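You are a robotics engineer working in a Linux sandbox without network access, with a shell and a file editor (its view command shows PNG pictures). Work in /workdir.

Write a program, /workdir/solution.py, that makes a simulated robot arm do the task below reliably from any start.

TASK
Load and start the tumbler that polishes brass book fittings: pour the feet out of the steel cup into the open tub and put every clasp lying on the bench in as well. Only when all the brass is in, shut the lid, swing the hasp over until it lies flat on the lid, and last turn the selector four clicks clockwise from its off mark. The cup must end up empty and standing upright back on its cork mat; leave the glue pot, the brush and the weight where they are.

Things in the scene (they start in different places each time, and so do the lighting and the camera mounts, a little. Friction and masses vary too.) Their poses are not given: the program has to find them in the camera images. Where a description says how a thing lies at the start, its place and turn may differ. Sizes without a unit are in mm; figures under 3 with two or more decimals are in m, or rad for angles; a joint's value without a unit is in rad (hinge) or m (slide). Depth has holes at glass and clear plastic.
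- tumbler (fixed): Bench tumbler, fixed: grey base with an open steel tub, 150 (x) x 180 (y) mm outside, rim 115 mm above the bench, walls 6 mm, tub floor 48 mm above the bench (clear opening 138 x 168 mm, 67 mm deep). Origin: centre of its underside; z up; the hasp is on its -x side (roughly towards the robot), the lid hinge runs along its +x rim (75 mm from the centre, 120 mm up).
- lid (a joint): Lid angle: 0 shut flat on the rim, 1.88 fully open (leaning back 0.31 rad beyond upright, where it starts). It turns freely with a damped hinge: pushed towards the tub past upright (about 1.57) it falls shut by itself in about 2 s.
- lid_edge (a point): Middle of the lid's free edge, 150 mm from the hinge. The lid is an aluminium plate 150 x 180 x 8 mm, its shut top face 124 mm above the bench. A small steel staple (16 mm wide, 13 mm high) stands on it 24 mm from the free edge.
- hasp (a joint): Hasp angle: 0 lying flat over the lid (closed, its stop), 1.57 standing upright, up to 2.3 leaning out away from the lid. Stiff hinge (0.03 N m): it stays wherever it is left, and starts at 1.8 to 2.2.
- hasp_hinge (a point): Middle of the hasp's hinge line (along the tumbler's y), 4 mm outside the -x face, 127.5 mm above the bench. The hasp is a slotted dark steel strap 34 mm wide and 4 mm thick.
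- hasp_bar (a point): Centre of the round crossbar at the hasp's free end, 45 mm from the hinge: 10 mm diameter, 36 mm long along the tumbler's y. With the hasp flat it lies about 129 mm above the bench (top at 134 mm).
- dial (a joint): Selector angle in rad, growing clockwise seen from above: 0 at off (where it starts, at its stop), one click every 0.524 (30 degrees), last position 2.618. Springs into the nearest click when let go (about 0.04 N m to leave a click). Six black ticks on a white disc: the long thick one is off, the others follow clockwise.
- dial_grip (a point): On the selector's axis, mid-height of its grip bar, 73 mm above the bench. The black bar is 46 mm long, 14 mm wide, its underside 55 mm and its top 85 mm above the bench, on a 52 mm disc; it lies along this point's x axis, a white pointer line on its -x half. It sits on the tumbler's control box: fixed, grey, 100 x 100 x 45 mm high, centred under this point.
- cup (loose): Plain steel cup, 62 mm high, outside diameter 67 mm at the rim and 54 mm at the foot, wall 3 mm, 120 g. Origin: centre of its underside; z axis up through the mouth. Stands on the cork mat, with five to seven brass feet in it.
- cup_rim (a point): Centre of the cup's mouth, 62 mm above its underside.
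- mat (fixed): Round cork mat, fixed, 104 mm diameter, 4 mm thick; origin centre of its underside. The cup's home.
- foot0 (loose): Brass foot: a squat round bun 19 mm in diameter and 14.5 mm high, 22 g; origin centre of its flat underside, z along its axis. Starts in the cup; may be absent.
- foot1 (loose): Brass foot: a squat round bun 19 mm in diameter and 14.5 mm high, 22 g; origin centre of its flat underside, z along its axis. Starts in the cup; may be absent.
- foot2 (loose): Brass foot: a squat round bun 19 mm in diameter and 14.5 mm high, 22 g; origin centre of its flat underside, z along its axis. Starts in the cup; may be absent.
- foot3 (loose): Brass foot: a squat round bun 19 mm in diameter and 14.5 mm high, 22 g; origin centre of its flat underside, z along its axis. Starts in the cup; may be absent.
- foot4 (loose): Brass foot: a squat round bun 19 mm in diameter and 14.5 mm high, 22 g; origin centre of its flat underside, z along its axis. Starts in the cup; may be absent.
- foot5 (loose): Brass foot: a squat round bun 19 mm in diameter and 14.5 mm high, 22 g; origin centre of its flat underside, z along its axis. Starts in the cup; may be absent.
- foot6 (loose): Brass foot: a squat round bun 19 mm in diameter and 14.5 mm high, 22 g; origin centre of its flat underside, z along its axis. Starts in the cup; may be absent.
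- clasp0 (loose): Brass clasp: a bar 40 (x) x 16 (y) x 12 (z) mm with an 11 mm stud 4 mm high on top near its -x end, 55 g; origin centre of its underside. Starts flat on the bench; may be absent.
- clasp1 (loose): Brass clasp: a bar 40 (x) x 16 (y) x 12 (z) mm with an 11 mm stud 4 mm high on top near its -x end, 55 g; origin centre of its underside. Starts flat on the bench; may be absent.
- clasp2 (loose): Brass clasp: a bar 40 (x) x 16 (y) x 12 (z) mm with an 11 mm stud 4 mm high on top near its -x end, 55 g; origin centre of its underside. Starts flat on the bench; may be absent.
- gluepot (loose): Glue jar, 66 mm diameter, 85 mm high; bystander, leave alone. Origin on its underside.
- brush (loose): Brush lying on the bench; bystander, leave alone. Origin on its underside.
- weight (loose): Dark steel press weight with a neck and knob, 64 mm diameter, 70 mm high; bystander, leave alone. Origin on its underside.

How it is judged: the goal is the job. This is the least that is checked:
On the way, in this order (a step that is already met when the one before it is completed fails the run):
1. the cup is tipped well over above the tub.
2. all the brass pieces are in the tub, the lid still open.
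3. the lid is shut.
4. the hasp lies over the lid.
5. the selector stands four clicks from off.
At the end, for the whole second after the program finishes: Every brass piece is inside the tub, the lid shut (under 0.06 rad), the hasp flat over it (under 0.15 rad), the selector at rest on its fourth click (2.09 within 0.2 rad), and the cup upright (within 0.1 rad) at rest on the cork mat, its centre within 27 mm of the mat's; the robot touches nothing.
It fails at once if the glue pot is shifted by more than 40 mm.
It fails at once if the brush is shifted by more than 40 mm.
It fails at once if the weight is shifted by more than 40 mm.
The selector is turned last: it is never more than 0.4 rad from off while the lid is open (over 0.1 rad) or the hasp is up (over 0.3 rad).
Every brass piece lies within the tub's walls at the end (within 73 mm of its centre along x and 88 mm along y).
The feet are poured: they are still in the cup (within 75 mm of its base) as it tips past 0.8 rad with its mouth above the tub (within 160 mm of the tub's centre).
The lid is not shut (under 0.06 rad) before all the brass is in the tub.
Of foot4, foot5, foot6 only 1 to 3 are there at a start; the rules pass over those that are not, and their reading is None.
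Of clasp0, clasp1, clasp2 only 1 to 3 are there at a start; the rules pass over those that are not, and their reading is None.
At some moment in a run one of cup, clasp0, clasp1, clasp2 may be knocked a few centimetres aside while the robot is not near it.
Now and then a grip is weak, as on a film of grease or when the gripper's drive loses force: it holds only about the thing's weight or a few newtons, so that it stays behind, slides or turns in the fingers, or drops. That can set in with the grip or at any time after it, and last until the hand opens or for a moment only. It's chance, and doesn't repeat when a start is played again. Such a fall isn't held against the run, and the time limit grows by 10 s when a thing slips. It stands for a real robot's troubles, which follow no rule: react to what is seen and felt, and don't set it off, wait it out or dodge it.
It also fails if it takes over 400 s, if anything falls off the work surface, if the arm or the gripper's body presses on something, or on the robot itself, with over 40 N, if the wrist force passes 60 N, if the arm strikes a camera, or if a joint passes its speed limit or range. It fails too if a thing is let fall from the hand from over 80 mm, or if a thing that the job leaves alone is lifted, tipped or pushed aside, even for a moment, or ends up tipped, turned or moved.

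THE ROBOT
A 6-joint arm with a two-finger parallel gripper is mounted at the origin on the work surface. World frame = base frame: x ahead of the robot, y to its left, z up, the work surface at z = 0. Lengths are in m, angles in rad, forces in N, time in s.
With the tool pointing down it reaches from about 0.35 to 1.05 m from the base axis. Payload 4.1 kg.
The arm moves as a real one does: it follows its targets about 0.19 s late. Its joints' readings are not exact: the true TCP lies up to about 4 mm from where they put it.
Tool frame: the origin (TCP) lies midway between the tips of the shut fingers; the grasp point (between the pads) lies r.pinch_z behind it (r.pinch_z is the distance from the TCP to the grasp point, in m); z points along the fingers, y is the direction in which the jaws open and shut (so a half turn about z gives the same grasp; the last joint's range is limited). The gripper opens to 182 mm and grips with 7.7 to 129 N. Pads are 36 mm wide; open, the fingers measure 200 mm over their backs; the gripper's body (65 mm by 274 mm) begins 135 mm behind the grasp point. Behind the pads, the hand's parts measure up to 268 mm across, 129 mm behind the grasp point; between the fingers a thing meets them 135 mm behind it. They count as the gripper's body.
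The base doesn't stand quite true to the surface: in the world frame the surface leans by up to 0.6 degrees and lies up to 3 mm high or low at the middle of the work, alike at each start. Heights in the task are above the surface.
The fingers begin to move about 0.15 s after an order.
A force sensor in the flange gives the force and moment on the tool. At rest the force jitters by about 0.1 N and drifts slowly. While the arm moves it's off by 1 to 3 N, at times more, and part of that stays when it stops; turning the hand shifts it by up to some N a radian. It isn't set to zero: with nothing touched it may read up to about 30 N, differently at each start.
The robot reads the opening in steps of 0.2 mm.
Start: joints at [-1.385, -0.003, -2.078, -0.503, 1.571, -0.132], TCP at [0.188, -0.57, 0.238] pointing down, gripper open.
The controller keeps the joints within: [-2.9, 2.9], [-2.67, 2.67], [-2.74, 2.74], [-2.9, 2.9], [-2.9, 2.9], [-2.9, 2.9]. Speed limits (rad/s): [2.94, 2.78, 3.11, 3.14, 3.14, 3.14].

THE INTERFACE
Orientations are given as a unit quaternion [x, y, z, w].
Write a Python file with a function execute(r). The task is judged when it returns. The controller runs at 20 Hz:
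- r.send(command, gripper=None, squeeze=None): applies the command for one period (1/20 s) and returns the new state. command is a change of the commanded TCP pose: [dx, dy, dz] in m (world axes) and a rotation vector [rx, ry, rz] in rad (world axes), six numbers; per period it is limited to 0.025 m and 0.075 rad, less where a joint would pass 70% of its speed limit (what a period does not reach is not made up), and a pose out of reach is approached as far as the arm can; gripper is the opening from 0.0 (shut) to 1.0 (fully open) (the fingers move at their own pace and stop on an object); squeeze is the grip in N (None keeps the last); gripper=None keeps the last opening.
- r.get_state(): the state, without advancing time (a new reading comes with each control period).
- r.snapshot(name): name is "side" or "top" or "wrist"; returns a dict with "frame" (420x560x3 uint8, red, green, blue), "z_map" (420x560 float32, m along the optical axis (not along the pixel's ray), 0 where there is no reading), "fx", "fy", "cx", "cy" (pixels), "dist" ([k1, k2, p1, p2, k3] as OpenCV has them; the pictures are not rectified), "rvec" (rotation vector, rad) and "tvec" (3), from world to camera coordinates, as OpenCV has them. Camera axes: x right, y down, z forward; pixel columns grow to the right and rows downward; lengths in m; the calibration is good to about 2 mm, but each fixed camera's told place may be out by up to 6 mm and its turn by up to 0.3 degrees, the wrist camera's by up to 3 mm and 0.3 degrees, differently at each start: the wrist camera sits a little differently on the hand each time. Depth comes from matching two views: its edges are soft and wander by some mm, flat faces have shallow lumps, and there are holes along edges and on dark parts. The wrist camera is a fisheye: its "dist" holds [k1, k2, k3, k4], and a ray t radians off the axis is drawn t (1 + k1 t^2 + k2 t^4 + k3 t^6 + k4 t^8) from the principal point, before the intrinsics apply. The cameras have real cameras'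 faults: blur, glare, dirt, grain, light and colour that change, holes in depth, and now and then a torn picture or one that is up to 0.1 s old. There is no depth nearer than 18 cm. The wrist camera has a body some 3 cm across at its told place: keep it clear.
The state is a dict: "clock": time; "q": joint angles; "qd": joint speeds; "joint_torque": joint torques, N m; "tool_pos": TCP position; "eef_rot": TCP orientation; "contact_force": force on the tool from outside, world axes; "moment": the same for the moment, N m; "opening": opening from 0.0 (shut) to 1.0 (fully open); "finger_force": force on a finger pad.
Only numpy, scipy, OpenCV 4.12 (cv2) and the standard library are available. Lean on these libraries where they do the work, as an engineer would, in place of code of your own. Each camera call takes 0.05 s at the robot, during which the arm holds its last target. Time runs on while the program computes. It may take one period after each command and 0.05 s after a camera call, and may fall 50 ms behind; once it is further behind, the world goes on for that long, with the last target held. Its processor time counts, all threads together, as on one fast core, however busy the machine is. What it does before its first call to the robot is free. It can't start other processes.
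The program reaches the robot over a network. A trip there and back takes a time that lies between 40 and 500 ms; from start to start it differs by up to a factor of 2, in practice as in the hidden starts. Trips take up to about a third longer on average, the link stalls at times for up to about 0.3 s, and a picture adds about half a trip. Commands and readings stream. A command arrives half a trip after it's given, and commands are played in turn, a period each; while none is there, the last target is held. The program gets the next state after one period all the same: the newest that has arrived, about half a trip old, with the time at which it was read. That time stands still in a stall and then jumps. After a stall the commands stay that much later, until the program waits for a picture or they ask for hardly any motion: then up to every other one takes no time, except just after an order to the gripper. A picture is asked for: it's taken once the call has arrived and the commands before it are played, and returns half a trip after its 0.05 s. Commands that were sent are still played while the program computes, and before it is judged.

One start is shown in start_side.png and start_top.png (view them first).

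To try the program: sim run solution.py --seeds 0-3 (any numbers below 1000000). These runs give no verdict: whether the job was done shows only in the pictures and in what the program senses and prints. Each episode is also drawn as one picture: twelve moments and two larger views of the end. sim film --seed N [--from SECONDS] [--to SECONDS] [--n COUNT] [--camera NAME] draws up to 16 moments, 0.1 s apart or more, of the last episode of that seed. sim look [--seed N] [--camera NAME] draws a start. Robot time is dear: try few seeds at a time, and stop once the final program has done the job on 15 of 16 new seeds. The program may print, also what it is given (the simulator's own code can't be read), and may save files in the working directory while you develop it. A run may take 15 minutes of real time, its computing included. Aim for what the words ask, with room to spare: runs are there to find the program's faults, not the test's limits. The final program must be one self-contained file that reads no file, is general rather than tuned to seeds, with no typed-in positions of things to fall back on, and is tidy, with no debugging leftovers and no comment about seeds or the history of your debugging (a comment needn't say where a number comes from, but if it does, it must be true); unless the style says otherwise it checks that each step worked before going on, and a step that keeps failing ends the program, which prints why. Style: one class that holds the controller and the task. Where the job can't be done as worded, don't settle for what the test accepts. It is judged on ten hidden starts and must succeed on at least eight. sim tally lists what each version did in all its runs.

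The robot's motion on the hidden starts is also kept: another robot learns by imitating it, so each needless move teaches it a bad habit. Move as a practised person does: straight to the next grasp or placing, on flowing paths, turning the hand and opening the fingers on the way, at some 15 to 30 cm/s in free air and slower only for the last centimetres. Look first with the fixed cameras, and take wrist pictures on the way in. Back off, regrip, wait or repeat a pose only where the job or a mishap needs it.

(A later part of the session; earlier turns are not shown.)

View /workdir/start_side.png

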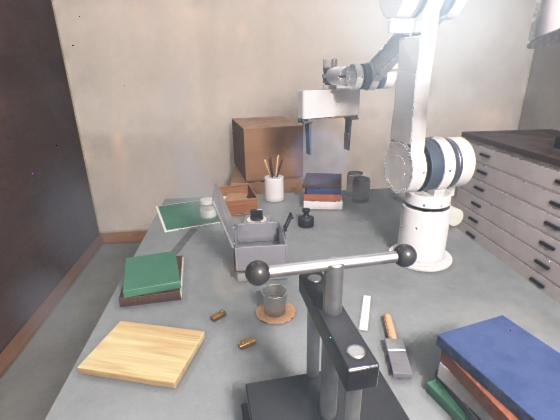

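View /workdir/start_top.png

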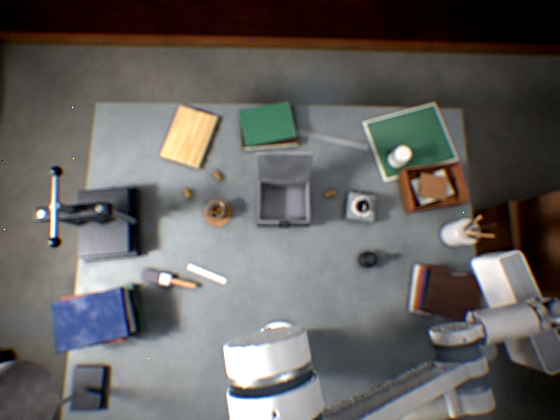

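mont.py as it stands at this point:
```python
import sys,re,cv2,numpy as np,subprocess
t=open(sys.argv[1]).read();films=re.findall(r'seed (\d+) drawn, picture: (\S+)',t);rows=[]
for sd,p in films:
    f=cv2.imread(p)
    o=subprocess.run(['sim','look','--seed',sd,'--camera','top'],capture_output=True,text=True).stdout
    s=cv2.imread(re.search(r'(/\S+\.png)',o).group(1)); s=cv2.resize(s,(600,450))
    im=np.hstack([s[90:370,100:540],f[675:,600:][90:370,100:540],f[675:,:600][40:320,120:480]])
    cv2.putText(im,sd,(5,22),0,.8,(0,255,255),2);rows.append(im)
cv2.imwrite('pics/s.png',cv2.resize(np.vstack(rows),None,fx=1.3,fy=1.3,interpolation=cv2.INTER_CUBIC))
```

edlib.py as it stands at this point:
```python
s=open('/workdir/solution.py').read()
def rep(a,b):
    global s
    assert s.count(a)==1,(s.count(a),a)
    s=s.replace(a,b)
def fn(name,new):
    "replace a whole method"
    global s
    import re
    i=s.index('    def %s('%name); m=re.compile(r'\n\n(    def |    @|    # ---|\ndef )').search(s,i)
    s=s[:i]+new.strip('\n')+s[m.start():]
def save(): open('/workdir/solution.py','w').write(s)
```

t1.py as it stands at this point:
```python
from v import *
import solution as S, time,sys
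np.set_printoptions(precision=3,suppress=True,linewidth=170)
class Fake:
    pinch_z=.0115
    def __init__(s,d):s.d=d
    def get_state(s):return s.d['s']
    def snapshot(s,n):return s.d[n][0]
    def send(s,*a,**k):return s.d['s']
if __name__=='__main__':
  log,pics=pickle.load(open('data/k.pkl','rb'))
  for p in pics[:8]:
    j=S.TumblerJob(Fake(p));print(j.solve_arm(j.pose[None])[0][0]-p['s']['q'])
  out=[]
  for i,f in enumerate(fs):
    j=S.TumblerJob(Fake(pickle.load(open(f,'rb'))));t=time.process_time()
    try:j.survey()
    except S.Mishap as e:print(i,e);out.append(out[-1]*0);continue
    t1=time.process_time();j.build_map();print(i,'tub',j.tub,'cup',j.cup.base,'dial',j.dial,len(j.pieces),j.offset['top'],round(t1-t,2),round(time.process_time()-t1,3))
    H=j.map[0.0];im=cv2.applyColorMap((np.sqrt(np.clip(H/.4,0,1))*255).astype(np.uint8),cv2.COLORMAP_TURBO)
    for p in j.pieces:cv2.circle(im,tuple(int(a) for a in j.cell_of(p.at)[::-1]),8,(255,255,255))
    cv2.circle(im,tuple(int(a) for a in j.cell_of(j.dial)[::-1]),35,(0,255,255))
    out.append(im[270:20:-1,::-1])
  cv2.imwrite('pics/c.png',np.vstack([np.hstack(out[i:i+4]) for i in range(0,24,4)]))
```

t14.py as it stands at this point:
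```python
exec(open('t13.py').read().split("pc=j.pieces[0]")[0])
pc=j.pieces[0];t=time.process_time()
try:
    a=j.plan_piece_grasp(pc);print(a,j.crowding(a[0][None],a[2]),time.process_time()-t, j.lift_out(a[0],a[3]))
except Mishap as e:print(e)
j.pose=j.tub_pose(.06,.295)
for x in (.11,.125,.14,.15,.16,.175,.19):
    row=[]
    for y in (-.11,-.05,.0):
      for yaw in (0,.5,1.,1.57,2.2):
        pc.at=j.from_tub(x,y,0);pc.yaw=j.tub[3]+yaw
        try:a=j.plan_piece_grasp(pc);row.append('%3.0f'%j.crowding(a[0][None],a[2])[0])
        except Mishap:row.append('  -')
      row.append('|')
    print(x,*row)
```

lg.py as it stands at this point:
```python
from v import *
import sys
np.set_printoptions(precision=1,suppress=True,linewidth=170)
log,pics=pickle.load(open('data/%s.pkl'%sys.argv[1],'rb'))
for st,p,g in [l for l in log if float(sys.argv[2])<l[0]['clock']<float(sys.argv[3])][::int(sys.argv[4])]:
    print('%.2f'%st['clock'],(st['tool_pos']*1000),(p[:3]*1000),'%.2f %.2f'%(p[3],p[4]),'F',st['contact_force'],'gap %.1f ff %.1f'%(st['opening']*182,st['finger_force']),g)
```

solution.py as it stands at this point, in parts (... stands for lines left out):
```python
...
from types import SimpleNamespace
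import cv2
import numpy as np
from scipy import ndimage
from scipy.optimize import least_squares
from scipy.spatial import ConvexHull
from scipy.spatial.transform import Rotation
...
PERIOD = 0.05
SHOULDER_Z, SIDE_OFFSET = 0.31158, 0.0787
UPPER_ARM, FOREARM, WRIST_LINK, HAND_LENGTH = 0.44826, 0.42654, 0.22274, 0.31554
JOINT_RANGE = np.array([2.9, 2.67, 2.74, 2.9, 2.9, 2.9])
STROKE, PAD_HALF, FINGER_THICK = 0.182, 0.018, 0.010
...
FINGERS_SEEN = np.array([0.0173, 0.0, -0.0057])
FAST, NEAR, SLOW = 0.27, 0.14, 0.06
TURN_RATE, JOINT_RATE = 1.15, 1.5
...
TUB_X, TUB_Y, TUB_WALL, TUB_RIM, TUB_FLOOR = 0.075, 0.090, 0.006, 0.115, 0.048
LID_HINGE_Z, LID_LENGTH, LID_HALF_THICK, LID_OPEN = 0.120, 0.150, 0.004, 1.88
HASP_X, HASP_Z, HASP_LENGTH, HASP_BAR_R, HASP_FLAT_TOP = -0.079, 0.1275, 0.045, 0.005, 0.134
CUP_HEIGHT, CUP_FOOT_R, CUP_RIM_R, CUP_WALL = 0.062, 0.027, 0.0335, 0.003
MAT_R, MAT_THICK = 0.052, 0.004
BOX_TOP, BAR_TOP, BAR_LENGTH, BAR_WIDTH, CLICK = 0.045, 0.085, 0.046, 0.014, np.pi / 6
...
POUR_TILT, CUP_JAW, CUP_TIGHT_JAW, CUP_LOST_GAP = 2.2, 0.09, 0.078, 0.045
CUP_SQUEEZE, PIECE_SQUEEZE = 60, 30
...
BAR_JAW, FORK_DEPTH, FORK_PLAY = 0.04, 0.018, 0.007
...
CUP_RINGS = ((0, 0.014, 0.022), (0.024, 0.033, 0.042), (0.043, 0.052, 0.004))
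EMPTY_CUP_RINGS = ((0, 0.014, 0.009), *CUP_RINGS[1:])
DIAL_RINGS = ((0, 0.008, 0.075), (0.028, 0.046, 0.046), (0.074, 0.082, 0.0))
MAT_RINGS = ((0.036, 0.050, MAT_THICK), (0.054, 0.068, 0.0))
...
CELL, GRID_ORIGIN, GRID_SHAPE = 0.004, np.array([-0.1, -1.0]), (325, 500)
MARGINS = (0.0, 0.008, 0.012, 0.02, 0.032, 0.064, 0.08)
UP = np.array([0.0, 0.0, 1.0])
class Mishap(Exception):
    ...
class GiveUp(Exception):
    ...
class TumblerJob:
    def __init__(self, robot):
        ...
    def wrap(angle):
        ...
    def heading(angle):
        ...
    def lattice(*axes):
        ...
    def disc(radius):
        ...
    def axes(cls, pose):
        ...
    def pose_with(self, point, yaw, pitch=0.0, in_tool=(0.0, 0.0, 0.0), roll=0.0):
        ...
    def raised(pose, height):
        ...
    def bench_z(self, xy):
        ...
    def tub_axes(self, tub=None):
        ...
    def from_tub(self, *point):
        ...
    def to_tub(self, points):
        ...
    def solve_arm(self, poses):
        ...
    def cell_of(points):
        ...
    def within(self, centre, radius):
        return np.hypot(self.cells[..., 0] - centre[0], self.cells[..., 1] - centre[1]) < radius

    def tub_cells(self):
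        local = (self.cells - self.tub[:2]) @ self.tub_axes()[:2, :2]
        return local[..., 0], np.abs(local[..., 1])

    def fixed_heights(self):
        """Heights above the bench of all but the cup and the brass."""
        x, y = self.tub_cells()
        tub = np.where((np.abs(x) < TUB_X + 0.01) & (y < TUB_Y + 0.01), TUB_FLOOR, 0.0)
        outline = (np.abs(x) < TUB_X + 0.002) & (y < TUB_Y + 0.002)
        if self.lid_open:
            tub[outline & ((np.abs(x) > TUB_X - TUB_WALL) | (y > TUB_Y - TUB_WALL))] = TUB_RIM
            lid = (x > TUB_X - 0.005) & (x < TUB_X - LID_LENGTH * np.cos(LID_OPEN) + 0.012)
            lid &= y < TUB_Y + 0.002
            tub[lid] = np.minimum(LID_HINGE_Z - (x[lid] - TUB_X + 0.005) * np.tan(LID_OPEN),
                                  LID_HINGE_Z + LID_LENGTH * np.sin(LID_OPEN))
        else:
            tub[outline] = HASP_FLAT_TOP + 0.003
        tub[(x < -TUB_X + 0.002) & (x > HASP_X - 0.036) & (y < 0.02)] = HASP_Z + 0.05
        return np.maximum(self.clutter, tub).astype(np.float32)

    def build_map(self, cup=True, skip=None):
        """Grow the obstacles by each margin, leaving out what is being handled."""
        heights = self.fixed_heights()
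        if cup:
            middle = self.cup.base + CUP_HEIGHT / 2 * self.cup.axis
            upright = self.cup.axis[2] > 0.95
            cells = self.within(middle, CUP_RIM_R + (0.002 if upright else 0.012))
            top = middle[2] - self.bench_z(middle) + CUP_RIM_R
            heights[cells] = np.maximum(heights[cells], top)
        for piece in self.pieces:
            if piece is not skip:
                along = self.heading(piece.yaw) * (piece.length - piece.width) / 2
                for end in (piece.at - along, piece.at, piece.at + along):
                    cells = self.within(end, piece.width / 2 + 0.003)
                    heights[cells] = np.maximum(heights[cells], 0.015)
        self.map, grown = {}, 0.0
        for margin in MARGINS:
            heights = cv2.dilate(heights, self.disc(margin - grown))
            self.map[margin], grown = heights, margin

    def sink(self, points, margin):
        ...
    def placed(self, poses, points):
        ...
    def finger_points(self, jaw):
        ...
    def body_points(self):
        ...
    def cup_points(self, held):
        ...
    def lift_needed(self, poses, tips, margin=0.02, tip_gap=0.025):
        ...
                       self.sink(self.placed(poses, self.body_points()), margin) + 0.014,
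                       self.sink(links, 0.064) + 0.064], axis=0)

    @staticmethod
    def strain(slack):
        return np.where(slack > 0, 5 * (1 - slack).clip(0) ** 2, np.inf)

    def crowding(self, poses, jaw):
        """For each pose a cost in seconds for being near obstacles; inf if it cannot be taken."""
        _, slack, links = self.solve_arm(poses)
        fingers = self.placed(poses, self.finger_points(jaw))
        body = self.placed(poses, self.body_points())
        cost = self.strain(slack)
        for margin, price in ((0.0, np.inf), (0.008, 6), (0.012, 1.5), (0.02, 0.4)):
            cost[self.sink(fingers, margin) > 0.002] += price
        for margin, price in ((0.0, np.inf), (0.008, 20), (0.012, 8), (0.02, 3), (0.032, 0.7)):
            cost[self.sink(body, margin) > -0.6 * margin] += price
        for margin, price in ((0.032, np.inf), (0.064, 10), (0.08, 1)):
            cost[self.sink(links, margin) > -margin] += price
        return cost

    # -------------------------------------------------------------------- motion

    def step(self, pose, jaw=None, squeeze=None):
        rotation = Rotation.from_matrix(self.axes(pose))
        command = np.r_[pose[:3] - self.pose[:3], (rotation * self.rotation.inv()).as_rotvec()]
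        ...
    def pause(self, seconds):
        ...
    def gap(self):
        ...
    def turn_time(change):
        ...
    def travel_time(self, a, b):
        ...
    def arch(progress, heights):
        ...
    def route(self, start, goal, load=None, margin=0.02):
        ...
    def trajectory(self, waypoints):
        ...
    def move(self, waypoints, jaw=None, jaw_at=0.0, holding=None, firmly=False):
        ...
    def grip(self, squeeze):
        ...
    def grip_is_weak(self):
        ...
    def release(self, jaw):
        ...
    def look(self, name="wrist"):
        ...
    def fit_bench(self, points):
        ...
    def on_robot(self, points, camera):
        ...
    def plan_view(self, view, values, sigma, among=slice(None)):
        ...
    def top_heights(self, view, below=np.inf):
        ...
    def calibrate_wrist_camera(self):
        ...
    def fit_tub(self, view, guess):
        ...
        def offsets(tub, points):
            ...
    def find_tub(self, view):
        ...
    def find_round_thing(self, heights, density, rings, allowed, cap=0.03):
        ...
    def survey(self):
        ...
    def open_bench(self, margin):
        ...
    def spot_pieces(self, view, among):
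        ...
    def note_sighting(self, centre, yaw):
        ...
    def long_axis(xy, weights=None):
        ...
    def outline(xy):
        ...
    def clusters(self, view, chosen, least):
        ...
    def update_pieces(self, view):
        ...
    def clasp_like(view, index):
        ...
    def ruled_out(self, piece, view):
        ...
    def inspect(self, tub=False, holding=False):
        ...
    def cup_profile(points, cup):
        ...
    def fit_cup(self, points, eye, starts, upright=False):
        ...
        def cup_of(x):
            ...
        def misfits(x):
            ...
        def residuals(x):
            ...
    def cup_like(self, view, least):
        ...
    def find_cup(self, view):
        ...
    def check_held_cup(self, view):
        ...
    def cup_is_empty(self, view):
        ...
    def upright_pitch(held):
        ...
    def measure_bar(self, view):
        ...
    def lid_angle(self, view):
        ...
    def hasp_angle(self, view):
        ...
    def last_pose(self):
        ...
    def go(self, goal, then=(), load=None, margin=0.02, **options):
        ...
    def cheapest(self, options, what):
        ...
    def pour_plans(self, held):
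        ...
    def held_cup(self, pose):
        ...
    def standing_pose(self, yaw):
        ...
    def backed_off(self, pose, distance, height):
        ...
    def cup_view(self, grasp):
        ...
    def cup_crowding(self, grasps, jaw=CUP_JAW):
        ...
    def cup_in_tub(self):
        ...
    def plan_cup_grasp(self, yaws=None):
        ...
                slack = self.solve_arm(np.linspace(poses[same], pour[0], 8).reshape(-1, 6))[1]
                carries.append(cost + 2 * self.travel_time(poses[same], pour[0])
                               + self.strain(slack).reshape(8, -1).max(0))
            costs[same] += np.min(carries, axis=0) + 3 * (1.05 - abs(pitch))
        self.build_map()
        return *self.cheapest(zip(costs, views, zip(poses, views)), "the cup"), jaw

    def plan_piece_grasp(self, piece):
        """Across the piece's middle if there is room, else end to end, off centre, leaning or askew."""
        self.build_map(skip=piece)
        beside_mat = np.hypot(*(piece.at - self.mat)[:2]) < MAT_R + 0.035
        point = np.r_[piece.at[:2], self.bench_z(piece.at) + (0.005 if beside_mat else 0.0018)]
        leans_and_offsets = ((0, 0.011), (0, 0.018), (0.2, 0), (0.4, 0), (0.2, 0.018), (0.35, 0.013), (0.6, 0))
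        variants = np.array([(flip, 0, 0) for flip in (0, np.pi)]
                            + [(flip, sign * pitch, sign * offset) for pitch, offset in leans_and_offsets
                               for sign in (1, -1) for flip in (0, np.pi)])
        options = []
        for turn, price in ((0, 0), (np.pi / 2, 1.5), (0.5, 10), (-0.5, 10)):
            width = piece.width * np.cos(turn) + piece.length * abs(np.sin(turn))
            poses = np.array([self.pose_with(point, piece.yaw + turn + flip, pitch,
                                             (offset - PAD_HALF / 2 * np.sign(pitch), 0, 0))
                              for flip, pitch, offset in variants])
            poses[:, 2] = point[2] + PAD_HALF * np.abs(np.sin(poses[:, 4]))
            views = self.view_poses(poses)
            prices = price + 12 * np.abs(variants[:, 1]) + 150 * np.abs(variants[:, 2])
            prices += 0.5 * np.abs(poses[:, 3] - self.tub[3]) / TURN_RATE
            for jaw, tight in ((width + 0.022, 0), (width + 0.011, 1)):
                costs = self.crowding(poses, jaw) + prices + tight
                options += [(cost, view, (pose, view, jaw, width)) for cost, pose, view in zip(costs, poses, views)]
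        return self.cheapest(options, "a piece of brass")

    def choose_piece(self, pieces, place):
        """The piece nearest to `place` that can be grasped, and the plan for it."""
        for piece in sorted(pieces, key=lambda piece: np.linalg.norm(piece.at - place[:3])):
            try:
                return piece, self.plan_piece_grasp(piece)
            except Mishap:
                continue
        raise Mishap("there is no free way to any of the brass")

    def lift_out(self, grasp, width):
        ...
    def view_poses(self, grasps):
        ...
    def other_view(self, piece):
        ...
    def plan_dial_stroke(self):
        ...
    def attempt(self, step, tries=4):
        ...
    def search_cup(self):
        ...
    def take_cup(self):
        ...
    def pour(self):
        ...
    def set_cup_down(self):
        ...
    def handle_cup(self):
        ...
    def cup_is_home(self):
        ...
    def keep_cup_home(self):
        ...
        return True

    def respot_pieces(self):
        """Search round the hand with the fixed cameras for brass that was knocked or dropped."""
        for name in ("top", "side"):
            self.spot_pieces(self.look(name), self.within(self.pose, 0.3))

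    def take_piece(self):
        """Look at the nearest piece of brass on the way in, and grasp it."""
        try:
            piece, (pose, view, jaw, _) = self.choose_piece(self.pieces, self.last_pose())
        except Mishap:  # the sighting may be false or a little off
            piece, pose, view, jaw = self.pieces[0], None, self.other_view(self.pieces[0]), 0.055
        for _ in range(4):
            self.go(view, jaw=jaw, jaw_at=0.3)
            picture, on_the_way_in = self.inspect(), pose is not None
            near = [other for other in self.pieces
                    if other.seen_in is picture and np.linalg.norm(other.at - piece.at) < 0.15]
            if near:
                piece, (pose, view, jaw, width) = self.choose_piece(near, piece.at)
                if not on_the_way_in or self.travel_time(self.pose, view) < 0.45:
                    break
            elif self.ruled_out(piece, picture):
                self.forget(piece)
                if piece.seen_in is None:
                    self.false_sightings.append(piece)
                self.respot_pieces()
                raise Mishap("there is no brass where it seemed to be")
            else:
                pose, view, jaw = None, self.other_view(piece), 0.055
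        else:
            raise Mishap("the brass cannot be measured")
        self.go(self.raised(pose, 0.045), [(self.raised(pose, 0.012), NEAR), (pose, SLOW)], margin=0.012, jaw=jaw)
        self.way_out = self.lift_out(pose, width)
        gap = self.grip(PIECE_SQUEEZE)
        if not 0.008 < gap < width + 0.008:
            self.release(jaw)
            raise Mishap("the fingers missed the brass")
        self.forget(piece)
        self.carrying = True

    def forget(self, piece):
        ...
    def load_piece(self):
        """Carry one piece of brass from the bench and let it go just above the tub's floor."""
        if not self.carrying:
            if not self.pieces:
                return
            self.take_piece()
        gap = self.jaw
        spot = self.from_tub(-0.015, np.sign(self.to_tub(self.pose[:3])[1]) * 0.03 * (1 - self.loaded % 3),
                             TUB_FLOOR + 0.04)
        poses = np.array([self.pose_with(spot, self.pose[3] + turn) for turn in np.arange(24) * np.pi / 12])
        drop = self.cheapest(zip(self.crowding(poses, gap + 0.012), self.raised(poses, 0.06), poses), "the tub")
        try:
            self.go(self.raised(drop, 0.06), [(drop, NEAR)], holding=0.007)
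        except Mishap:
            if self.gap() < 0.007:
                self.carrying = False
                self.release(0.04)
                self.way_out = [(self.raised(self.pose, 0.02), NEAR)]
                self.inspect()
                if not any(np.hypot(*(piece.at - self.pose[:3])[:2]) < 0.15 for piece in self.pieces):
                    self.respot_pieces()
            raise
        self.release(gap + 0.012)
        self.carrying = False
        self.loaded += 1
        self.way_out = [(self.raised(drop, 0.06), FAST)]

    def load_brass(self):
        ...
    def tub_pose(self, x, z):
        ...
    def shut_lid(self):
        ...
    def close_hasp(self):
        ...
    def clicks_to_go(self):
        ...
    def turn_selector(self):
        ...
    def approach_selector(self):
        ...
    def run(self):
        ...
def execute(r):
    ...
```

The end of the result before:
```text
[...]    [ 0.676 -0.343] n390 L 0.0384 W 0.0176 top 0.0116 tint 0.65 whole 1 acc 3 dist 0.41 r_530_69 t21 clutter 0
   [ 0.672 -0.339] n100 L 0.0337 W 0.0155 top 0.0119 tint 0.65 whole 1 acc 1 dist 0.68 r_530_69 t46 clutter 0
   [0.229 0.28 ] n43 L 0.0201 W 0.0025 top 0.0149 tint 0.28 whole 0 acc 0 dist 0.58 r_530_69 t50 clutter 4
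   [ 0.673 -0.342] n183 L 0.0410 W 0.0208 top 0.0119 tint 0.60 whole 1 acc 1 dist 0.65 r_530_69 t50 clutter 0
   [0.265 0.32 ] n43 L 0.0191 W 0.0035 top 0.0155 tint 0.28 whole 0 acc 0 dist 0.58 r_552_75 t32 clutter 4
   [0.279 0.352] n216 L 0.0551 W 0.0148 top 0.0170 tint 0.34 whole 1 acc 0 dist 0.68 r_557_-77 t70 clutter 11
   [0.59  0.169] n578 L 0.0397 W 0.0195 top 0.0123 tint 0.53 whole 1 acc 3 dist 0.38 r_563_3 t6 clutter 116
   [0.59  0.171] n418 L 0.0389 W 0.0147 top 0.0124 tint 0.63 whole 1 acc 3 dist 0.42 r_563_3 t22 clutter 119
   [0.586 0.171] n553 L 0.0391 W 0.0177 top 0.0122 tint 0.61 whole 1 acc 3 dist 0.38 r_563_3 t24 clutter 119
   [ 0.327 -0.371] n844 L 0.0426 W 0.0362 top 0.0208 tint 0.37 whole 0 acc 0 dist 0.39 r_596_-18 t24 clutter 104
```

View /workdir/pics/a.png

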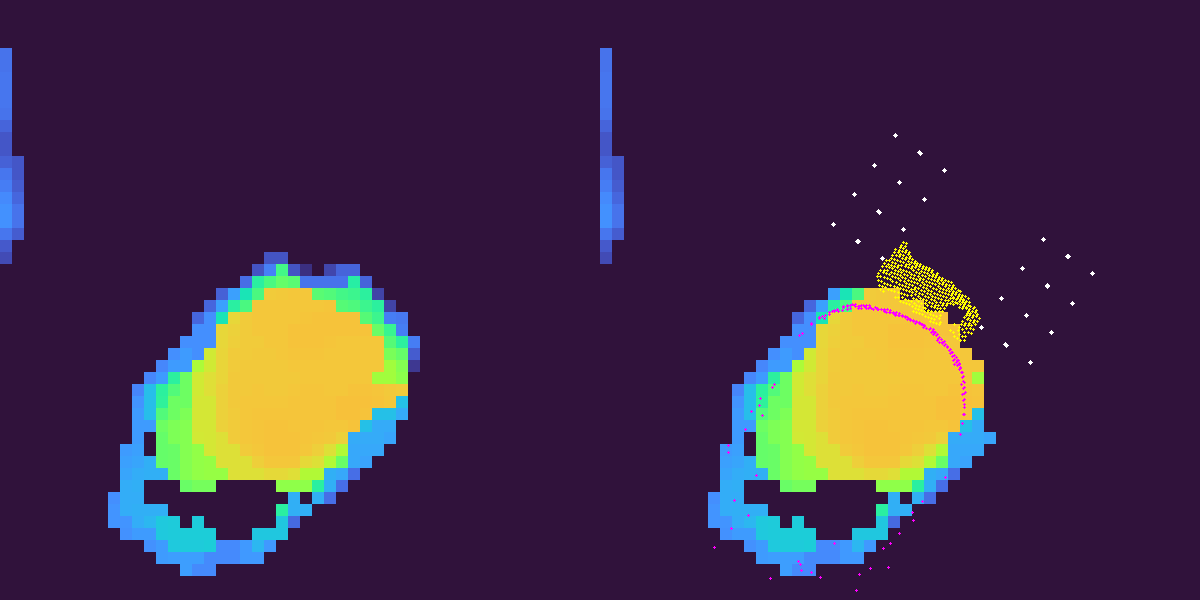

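```bash
cd /workdir && cp solution.py final6.py; sim run solution.py --seeds 509,600-603 > o1.txt 2>&1; grep -v "drawn\|printed:" o1.txt | cut -c1-200; sim tally | tail -1; python3 mont.py o1.txt
```

View /workdir/pics/s.png

```text
seed 509: ran (65.83 s, 1.63 s of it while the program computed)
  peaks (forces smoothed over 0.04 s; joint_speed as a share of its limit): {'wrist_N': 8.29, 'joint_speed': 0.47}
    done at 64.3 s: cup emptied, 3 piece(s) loaded from the bench
seed 600: ran (62.24 s, 1.65 s of it while the program computed)
  peaks (forces smoothed over 0.04 s; joint_speed as a share of its limit): {'wrist_N': 6.78, 'joint_speed': 0.48}
    done at 60.8 s: cup emptied, 3 piece(s) loaded from the bench
seed 601: ran (54.3 s, 1.47 s of it while the program computed)
  peaks (forces smoothed over 0.04 s; joint_speed as a share of its limit): {'wrist_N': 7.41, 'joint_speed': 0.48}
    done at 52.9 s: cup emptied, 2 piece(s) loaded from the bench
seed 602: ran (57.04 s, 2.0 s of it while the program computed)
  peaks (forces smoothed over 0.04 s; joint_speed as a share of its limit): {'wrist_N': 7.09, 'joint_speed': 0.48}
    42.3 s: load_piece: there is no free way to any of the brass
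    45.8 s: load_piece: there is no free way to any of the brass
    49.0 s: load_piece: there is no free way to any of the brass
    52.3 s: load_piece: there is no free way to any of the brass
    55.6 s: load_piece: there is no free way to any of the brass
    stopped: load_piece failed 5 times, last because there is no free way to any of the brass
seed 603: ran (56.65 s, 1.37 s of it while the program computed)
  peaks (forces smoothed over 0.04 s; joint_speed as a share of its limit): {'wrist_N': 6.9, 'joint_speed': 0.47}
    done at 55.1 s: cup emptied, 2 piece(s) loaded from the bench
5 run
version 37, solution.py as it stands: 5 runs, on seeds 509,600-603; peak wrist force 8 N, highest fall 52 mm, largest shift of a thing to be left alone 0 mm
```

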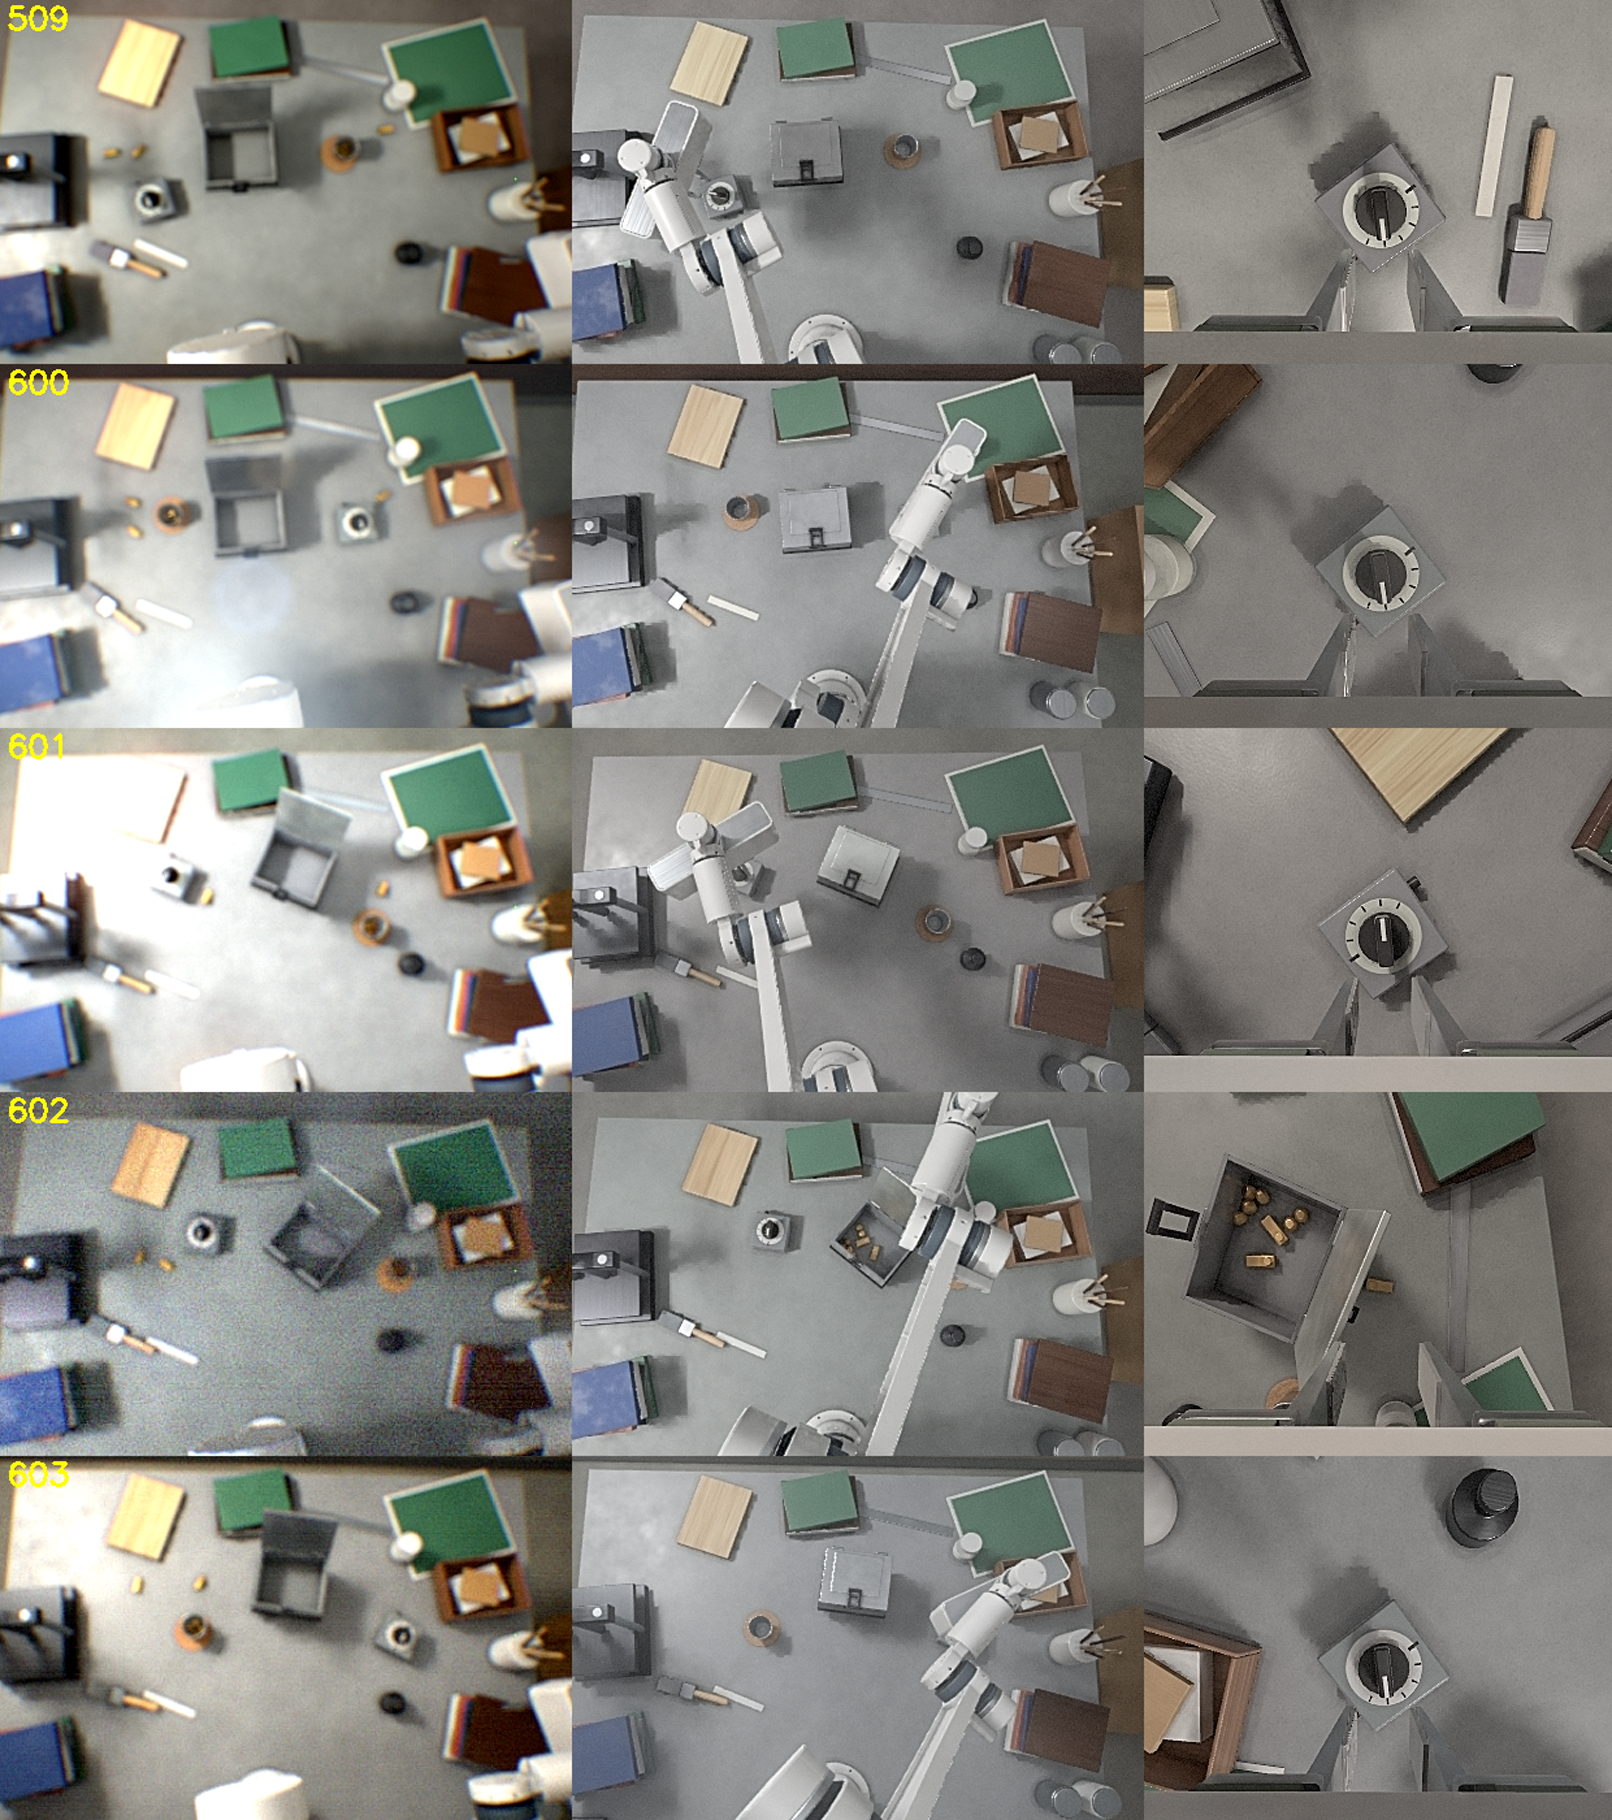

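```bash
cd /workdir && cat > e.py <<'EOF'
from edlib import *
import edlib
rep('''    def fixed_heights(self):
        """Heights above the bench of all but the cup and the brass."""''','''    def fixed_heights(self, overhang=True):
        """Heights above the bench of all but the cup and the brass; the lid's overhang counts as solid."""''')
rep('''            lid = (x > TUB_X - 0.005) & (x < TUB_X - LID_LENGTH * np.cos(LID_OPEN) + 0.012)
''','''            lid = (x > TUB_X - 0.005) & (x < TUB_X - overhang * LID_LENGTH * np.cos(LID_OPEN) + 0.012)
''')
rep('''    def build_map(self, cup=True, skip=None):''','''    def build_map(self, cup=True, skip=None, overhang=True):''')
rep("        heights = self.fixed_heights()\n        if cup:","        heights = self.fixed_heights(overhang)\n        if cup:")
rep('''    def crowding(self, poses, jaw):
        """For each pose a cost in seconds for being near obstacles; inf if it cannot be taken."""
        _, slack, links = self.solve_arm(poses)
        fingers = self.placed(poses, self.finger_points(jaw))
        body = self.placed(poses, self.body_points())
        cost = self.strain(slack)
        for margin, price in ((0.0, np.inf), (0.008, 6), (0.012, 1.5), (0.02, 0.4)):
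            cost[self.sink(fingers, margin) > 0.002] += price
''','''    def crowding(self, poses, jaw):
        """For each pose a cost in seconds for being near obstacles; inf if it cannot be taken."""
        return self.finger_crowding(poses, jaw) + self.arm_crowding(poses)

    def finger_crowding(self, poses, jaw):
        fingers, cost = self.placed(poses, self.finger_points(jaw)), np.zeros(len(poses))
        for margin, price in ((0.0, np.inf), (0.008, 6), (0.012, 1.5), (0.02, 0.4)):
            cost[self.sink(fingers, margin) > 0.002] += price
        return cost

    def arm_crowding(self, poses):
        _, slack, links = self.solve_arm(poses)
        body, cost = self.placed(poses, self.body_points()), self.strain(slack)
''')
fn('plan_piece_grasp','''
    def bench_grasps(self, piece, variants):
        """For each (yaw, pitch, offset along the pads): the pose, pads just off the bench, and the piece's span."""
        beside_mat = np.hypot(*(piece.at - self.mat)[:2]) < MAT_R + 0.035
        point = np.r_[piece.at[:2], self.bench_z(piece.at) + (0.005 if beside_mat else 0.0018)]
        poses = np.array([self.pose_with(point, yaw, pitch, (offset - PAD_HALF / 2 * np.sign(pitch), 0, 0))
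                          for yaw, pitch, offset in variants])
        poses[:, 2] = point[2] + PAD_HALF * np.abs(np.sin(poses[:, 4]))
        askew = poses[:, 3] - piece.yaw
        return poses, piece.width * np.abs(np.cos(askew)) + piece.length * np.abs(np.sin(askew))

    def grasps_from_above(self, piece):
        """Options across the piece's middle or, at a price, end to end, off centre, leaning or askew."""
        leans_and_offsets = ((0, 0.011), (0, 0.018), (0.2, 0), (0.4, 0), (0.2, 0.018), (0.35, 0.013), (0.6, 0))
        variants = np.array([(flip, 0, 0) for flip in (0, np.pi)]
                            + [(flip, sign * pitch, sign * offset) for pitch, offset in leans_and_offsets
                               for sign in (1, -1) for flip in (0, np.pi)])
        self.build_map(skip=piece)
        for turn, price in ((0, 0), (np.pi / 2, 1.5), (0.5, 10), (-0.5, 10)):
            poses, (width, *_) = self.bench_grasps(piece, variants + [piece.yaw + turn, 0, 0])
            views = self.view_poses(poses)
            prices = price + self.arm_crowding(poses) + 12 * np.abs(variants[:, 1]) + 150 * np.abs(variants[:, 2])
            prices += 0.5 * np.abs(poses[:, 3] - self.tub[3]) / TURN_RATE
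            for jaw, tight in ((width + 0.022, 0), (width + 0.011, 1)):
                for cost, pose, view in zip(self.finger_crowding(poses, jaw) + prices + tight, poses, views):
                    yield cost, view, SimpleNamespace(pose=pose, view=view, jaw=jaw, width=width, under_lid=False)

    def grasps_under_lid(self, piece):
        """Options that lean away from the open lid and reach in under it, straight along the fingers."""
        variants = self.lattice(self.tub[3] + np.linspace(-0.6, 0.6, 9), (-0.45, -0.6, -0.75), (0, -0.009))
        poses, widths = self.bench_grasps(piece, variants)
        views, jaw = np.array([self.backed_off(pose, 0.15, 0) for pose in poses]), piece.length + 0.024
        self.build_map(skip=piece, overhang=False)
        costs = self.finger_crowding(poses, jaw) + 5 * np.abs(np.sin(2 * (poses[:, 3] - piece.yaw)))
        self.build_map(skip=piece)
        costs += self.arm_crowding(poses) + self.crowding(views, jaw) - 12 * variants[:, 1] - 150 * variants[:, 2]
        for cost, pose, view, width in zip(costs, poses, views, widths):
            yield cost, view, SimpleNamespace(pose=pose, view=view, jaw=jaw, width=width, under_lid=True)

    def plan_piece_grasp(self, piece):
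        options = list(self.grasps_from_above(piece))
        x, y, _ = self.to_tub(piece.at)
        if TUB_X < x < 0.18 and abs(y) < TUB_Y + 0.03:
            options += self.grasps_under_lid(piece)
        return self.cheapest(options, "a piece of brass")
''')
fn('take_piece','''
    def measure_piece(self):
        """Look at the nearest piece of brass on the way in; return it and the grasp for it."""
        try:
            piece, grasp = self.choose_piece(self.pieces, self.last_pose())
        except Mishap:  # the sighting may be false or a little off
            piece, grasp = self.pieces[0], None
        for _ in range(4):
            view, jaw = (grasp.view, grasp.jaw) if grasp else (self.other_view(piece), 0.055)
            self.go(view, jaw=jaw, jaw_at=0.3)
            picture, on_the_way_in = self.inspect(), grasp is not None
            near = [other for other in self.pieces
                    if other.seen_in is picture and np.linalg.norm(other.at - piece.at) < 0.15]
            if near:
                piece, grasp = self.choose_piece(near, piece.at)
                if not on_the_way_in or self.travel_time(self.pose, grasp.view) < 0.45:
                    return piece, grasp
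            elif self.ruled_out(piece, picture):
                self.forget(piece)
                if piece.seen_in is None:
                    self.false_sightings.append(piece)
                self.respot_pieces()
                raise Mishap("there is no brass where it seemed to be")
            else:
                grasp = None
        raise Mishap("the brass cannot be measured")

    def take_piece(self):
        piece, grasp = self.measure_piece()
        if grasp.under_lid:
            entry, close = grasp.view, self.backed_off(grasp.pose, 0.03, 0.003)
        else:
            entry, close = self.raised(grasp.pose, 0.045), self.raised(grasp.pose, 0.012)
        self.go(entry, [(close, NEAR), (grasp.pose, SLOW)], margin=0.012, jaw=grasp.jaw)
        self.way_out = [(close, NEAR), (entry, NEAR)] if grasp.under_lid else self.lift_out(grasp.pose, grasp.width)
        if not 0.008 < self.grip(PIECE_SQUEEZE) < grasp.width + 0.008:
            self.release(grasp.jaw)
            raise Mishap("the fingers missed the brass")
        self.forget(piece)
        self.carrying = True
''')
save()
EOF
python3 e.py; awk 'length>120' solution.py; cat > t14.py <<'EOF'
from t1 import *
from solution import *
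for nm in ('r_502_-90','r_598_-87','r_546_137'):
  log,pics=pickle.load(open('data/%s.pkl'%nm,'rb'))
  j=S.TumblerJob(Fake({'s':pics[0][2],'top':[pics[0][1]],'side':[pics[1][1]]}));j.survey();print(j.tub)
  pc=j.pieces[0];j.pieces=[pc];j.pose=j.tub_pose(.06,.295);t=time.process_time();n=0
  for x in (.11,.125,.14,.155,.17):
    row=[]
    for y in (-.08,-.04,.0,.06):
      for yaw in (0,.8,1.57,2.2):
        pc.at=j.from_tub(x,y,0);pc.yaw=j.tub[3]+yaw;n+=1
        try:a=j.plan_piece_grasp(pc);row.append('%s%3.1f/%-2.0f'%('U' if a.under_lid else ' ',abs(a.pose[4]),j.arm_crowding(a.pose[None])[0]))
        except Mishap:row.append('   -   ')
      row.append('|')
    print('%.3f'%x,*row)
  print((time.process_time()-t)/n)
EOF
OMP_NUM_THREADS=1 python3 t14.py
```

```text
[ 0.5   -0.093 -0.002 -0.346]
0.110 U0.6/2  U0.6/2  U0.6/2  U0.6/2  | U0.6/2  U0.6/2  U0.6/2  U0.6/2  | U0.8/0  U0.8/0  U0.8/0  U0.8/0  | U0.8/0  U0.8/0  U0.8/0  U0.8/0  |
0.125 U0.6/1  U0.5/2  U0.6/1  U0.5/2  | U0.6/1  U0.6/1  U0.6/1  U0.6/1  | U0.6/1  U0.6/1  U0.6/1  U0.6/1  | U0.6/1  U0.6/1  U0.6/1  U0.6/1  |
0.140 U0.5/2  U0.5/2  U0.5/2  U0.5/2  | U0.5/2  U0.5/2  U0.5/2  U0.5/2  | U0.5/2  U0.6/0  U0.5/2  U0.6/0  | U0.5/2  U0.8/0  U0.5/2  U0.8/0  |
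0.155 U0.5/1  U0.5/1  U0.5/1  U0.5/1  | U0.5/1  U0.6/1  U0.5/1  U0.6/1  | U0.5/1  U0.8/0  U0.5/1  U0.8/1  | U0.5/1  U0.5/2  U0.5/1  U0.5/2  |
0.170 U0.5/1  U0.5/1  U0.5/1  U0.5/1  | U0.5/1  U0.5/2  U0.5/1  U0.8/1  |  0.4/1  U0.6/1  U0.5/1  U0.6/1  |  0.4/1  U0.5/1  U0.5/1  U0.5/1  |
0.0494417638625
[ 0.601 -0.085  0.003  0.281]
0.110 U0.6/2  U0.6/2  U0.6/2  U0.6/2  | U0.6/2  U0.6/2  U0.6/2  U0.6/2  | U0.6/2  U0.6/2  U0.6/2  U0.8/0  | U0.8/0  U0.8/0  U0.8/0  U0.8/0  |
0.125 U0.6/1  U0.6/1  U0.6/1  U0.6/1  | U0.6/1  U0.6/1  U0.6/1  U0.6/1  | U0.6/1  U0.6/1  U0.6/1  U0.6/1  | U0.6/1  U0.6/1  U0.6/1  U0.6/1  |
0.140 U0.6/0  U0.6/0  U0.6/0  U0.6/0  | U0.5/2  U0.5/2  U0.5/2  U0.5/2  | U0.5/2  U0.5/2  U0.5/2  U0.5/2  | U0.5/2  U0.5/2  U0.5/2  U0.5/2  |
0.155  0.3/1   0.3/33  0.3/1   0.3/1  | U0.5/2  U0.5/2  U0.5/2  U0.6/1  | U0.5/1  U0.5/1  U0.5/1  U0.5/1  | U0.5/2  U0.5/2  U0.5/2  U0.5/2  |
0.170  0.4/1  U0.5/1  U0.5/1   0.3/1  | U0.5/2  U0.6/1  U0.5/2  U0.6/1  |    -       -       -       -    |  0.2/12    -     0.2/12    -    |
0.0490640736125
[ 0.544  0.136 -0.002 -0.083]
0.110 U0.8/1  U0.6/2  U0.8/1  U0.6/2  | U0.6/2  U0.6/2  U0.6/2  U0.6/2  | U0.8/1  U0.8/1  U0.8/1  U0.8/1  | U0.8/1  U0.8/1  U0.8/1  U0.8/1  |
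0.125 U0.6/1  U0.6/1  U0.6/1  U0.6/1  | U0.6/2  U0.6/2  U0.6/2  U0.6/2  | U0.5/2  U0.5/2  U0.5/2  U0.5/2  | U0.5/2  U0.5/2  U0.5/2  U0.6/1  |
0.140 U0.5/2  U0.5/2  U0.5/2  U0.5/2  | U0.6/2  U0.8/1  U0.6/2  U0.8/1  | U0.5/2  U0.6/0  U0.5/2  U0.6/0  | U0.5/2  U0.5/2  U0.5/2  U0.5/2  |
0.155 U0.5/1  U0.5/1  U0.5/1  U0.5/1  |  0.3/1  U0.6/1  U0.6/0  U0.5/2  | U0.5/1  U0.5/1  U0.5/1  U0.5/1  | U0.5/1  U0.5/2  U0.5/1  U0.5/2  |
0.170 U0.5/1  U0.5/1  U0.5/1  U0.5/1  |  0.4/1   0.6/0     -     0.6/2  | U0.5/1  U0.5/1  U0.5/1  U0.5/1  |  0.4/1   0.3/2  U0.5/1  U0.5/1  |
0.04771354136249999
```

```bash
cd /workdir && cat > e.py <<'EOF'
from edlib import *
rep("(-0.45, -0.6, -0.75), (0, -0.009))","(-0.45, -0.6, -0.75), [0])")
rep(" - 12 * variants[:, 1] - 150 * variants[:, 2]"," + 12 * np.abs(poses[:, 4])")
save()
EOF
python3 e.py; OMP_NUM_THREADS=1 python3 t14.py | tr -cd '\n-' | grep -c -- '--'; OMP_NUM_THREADS=1 python3 t14.py | grep -- '  -  '; cp solution.py final7.py; sim run solution.py --seeds 602,214 > o1.txt 2>&1; grep -v "drawn\|printed:" o1.txt | cut -c1-200; sim tally | tail -1; python3 mont.py o1.txt; p=$(sim film --seed 602 --from 37 --to 50 --n 12 --camera wrist | grep -o '/.*png'); cp $p pics/a.png
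```

View /workdir/pics/a.png

View /workdir/pics/s.png

```text
4
0.170  0.4/1  U0.5/1  U0.5/1   0.3/1  | U0.5/2  U0.6/1  U0.5/2  U0.6/1  |    -       -       -       -    |  0.2/12    -     0.2/12    -    |
0.110 U0.6/2  U0.6/2  U0.6/2  U0.6/2  |    -       -       -       -    | U0.8/1  U0.8/1  U0.8/1  U0.8/1  | U0.8/1  U0.8/1  U0.8/1  U0.8/1  |
0.170 U0.5/1  U0.5/1  U0.5/1  U0.5/1  |  0.4/1   0.6/0     -     0.6/2  | U0.5/1  U0.5/1  U0.5/1  U0.5/1  |  0.4/1   0.3/2  U0.5/1  U0.5/1  |
seed 602: ran (63.75 s, 1.65 s of it while the program computed)
  peaks (forces smoothed over 0.04 s; joint_speed as a share of its limit): {'wrist_N': 7.18, 'joint_speed': 0.48}
    done at 62.3 s: cup emptied, 3 piece(s) loaded from the bench
seed 214: ran (52.58 s, 1.27 s of it while the program computed)
  peaks (forces smoothed over 0.04 s; joint_speed as a share of its limit): {'wrist_N': 9.54, 'joint_speed': 0.47}
    done at 51.1 s: cup emptied, 1 piece(s) loaded from the bench
2 run
version 38, solution.py as it stands: 2 runs, on seeds 214,602; peak wrist force 10 N, highest fall 39 mm, largest shift of a thing to be left alone 0 mm
```

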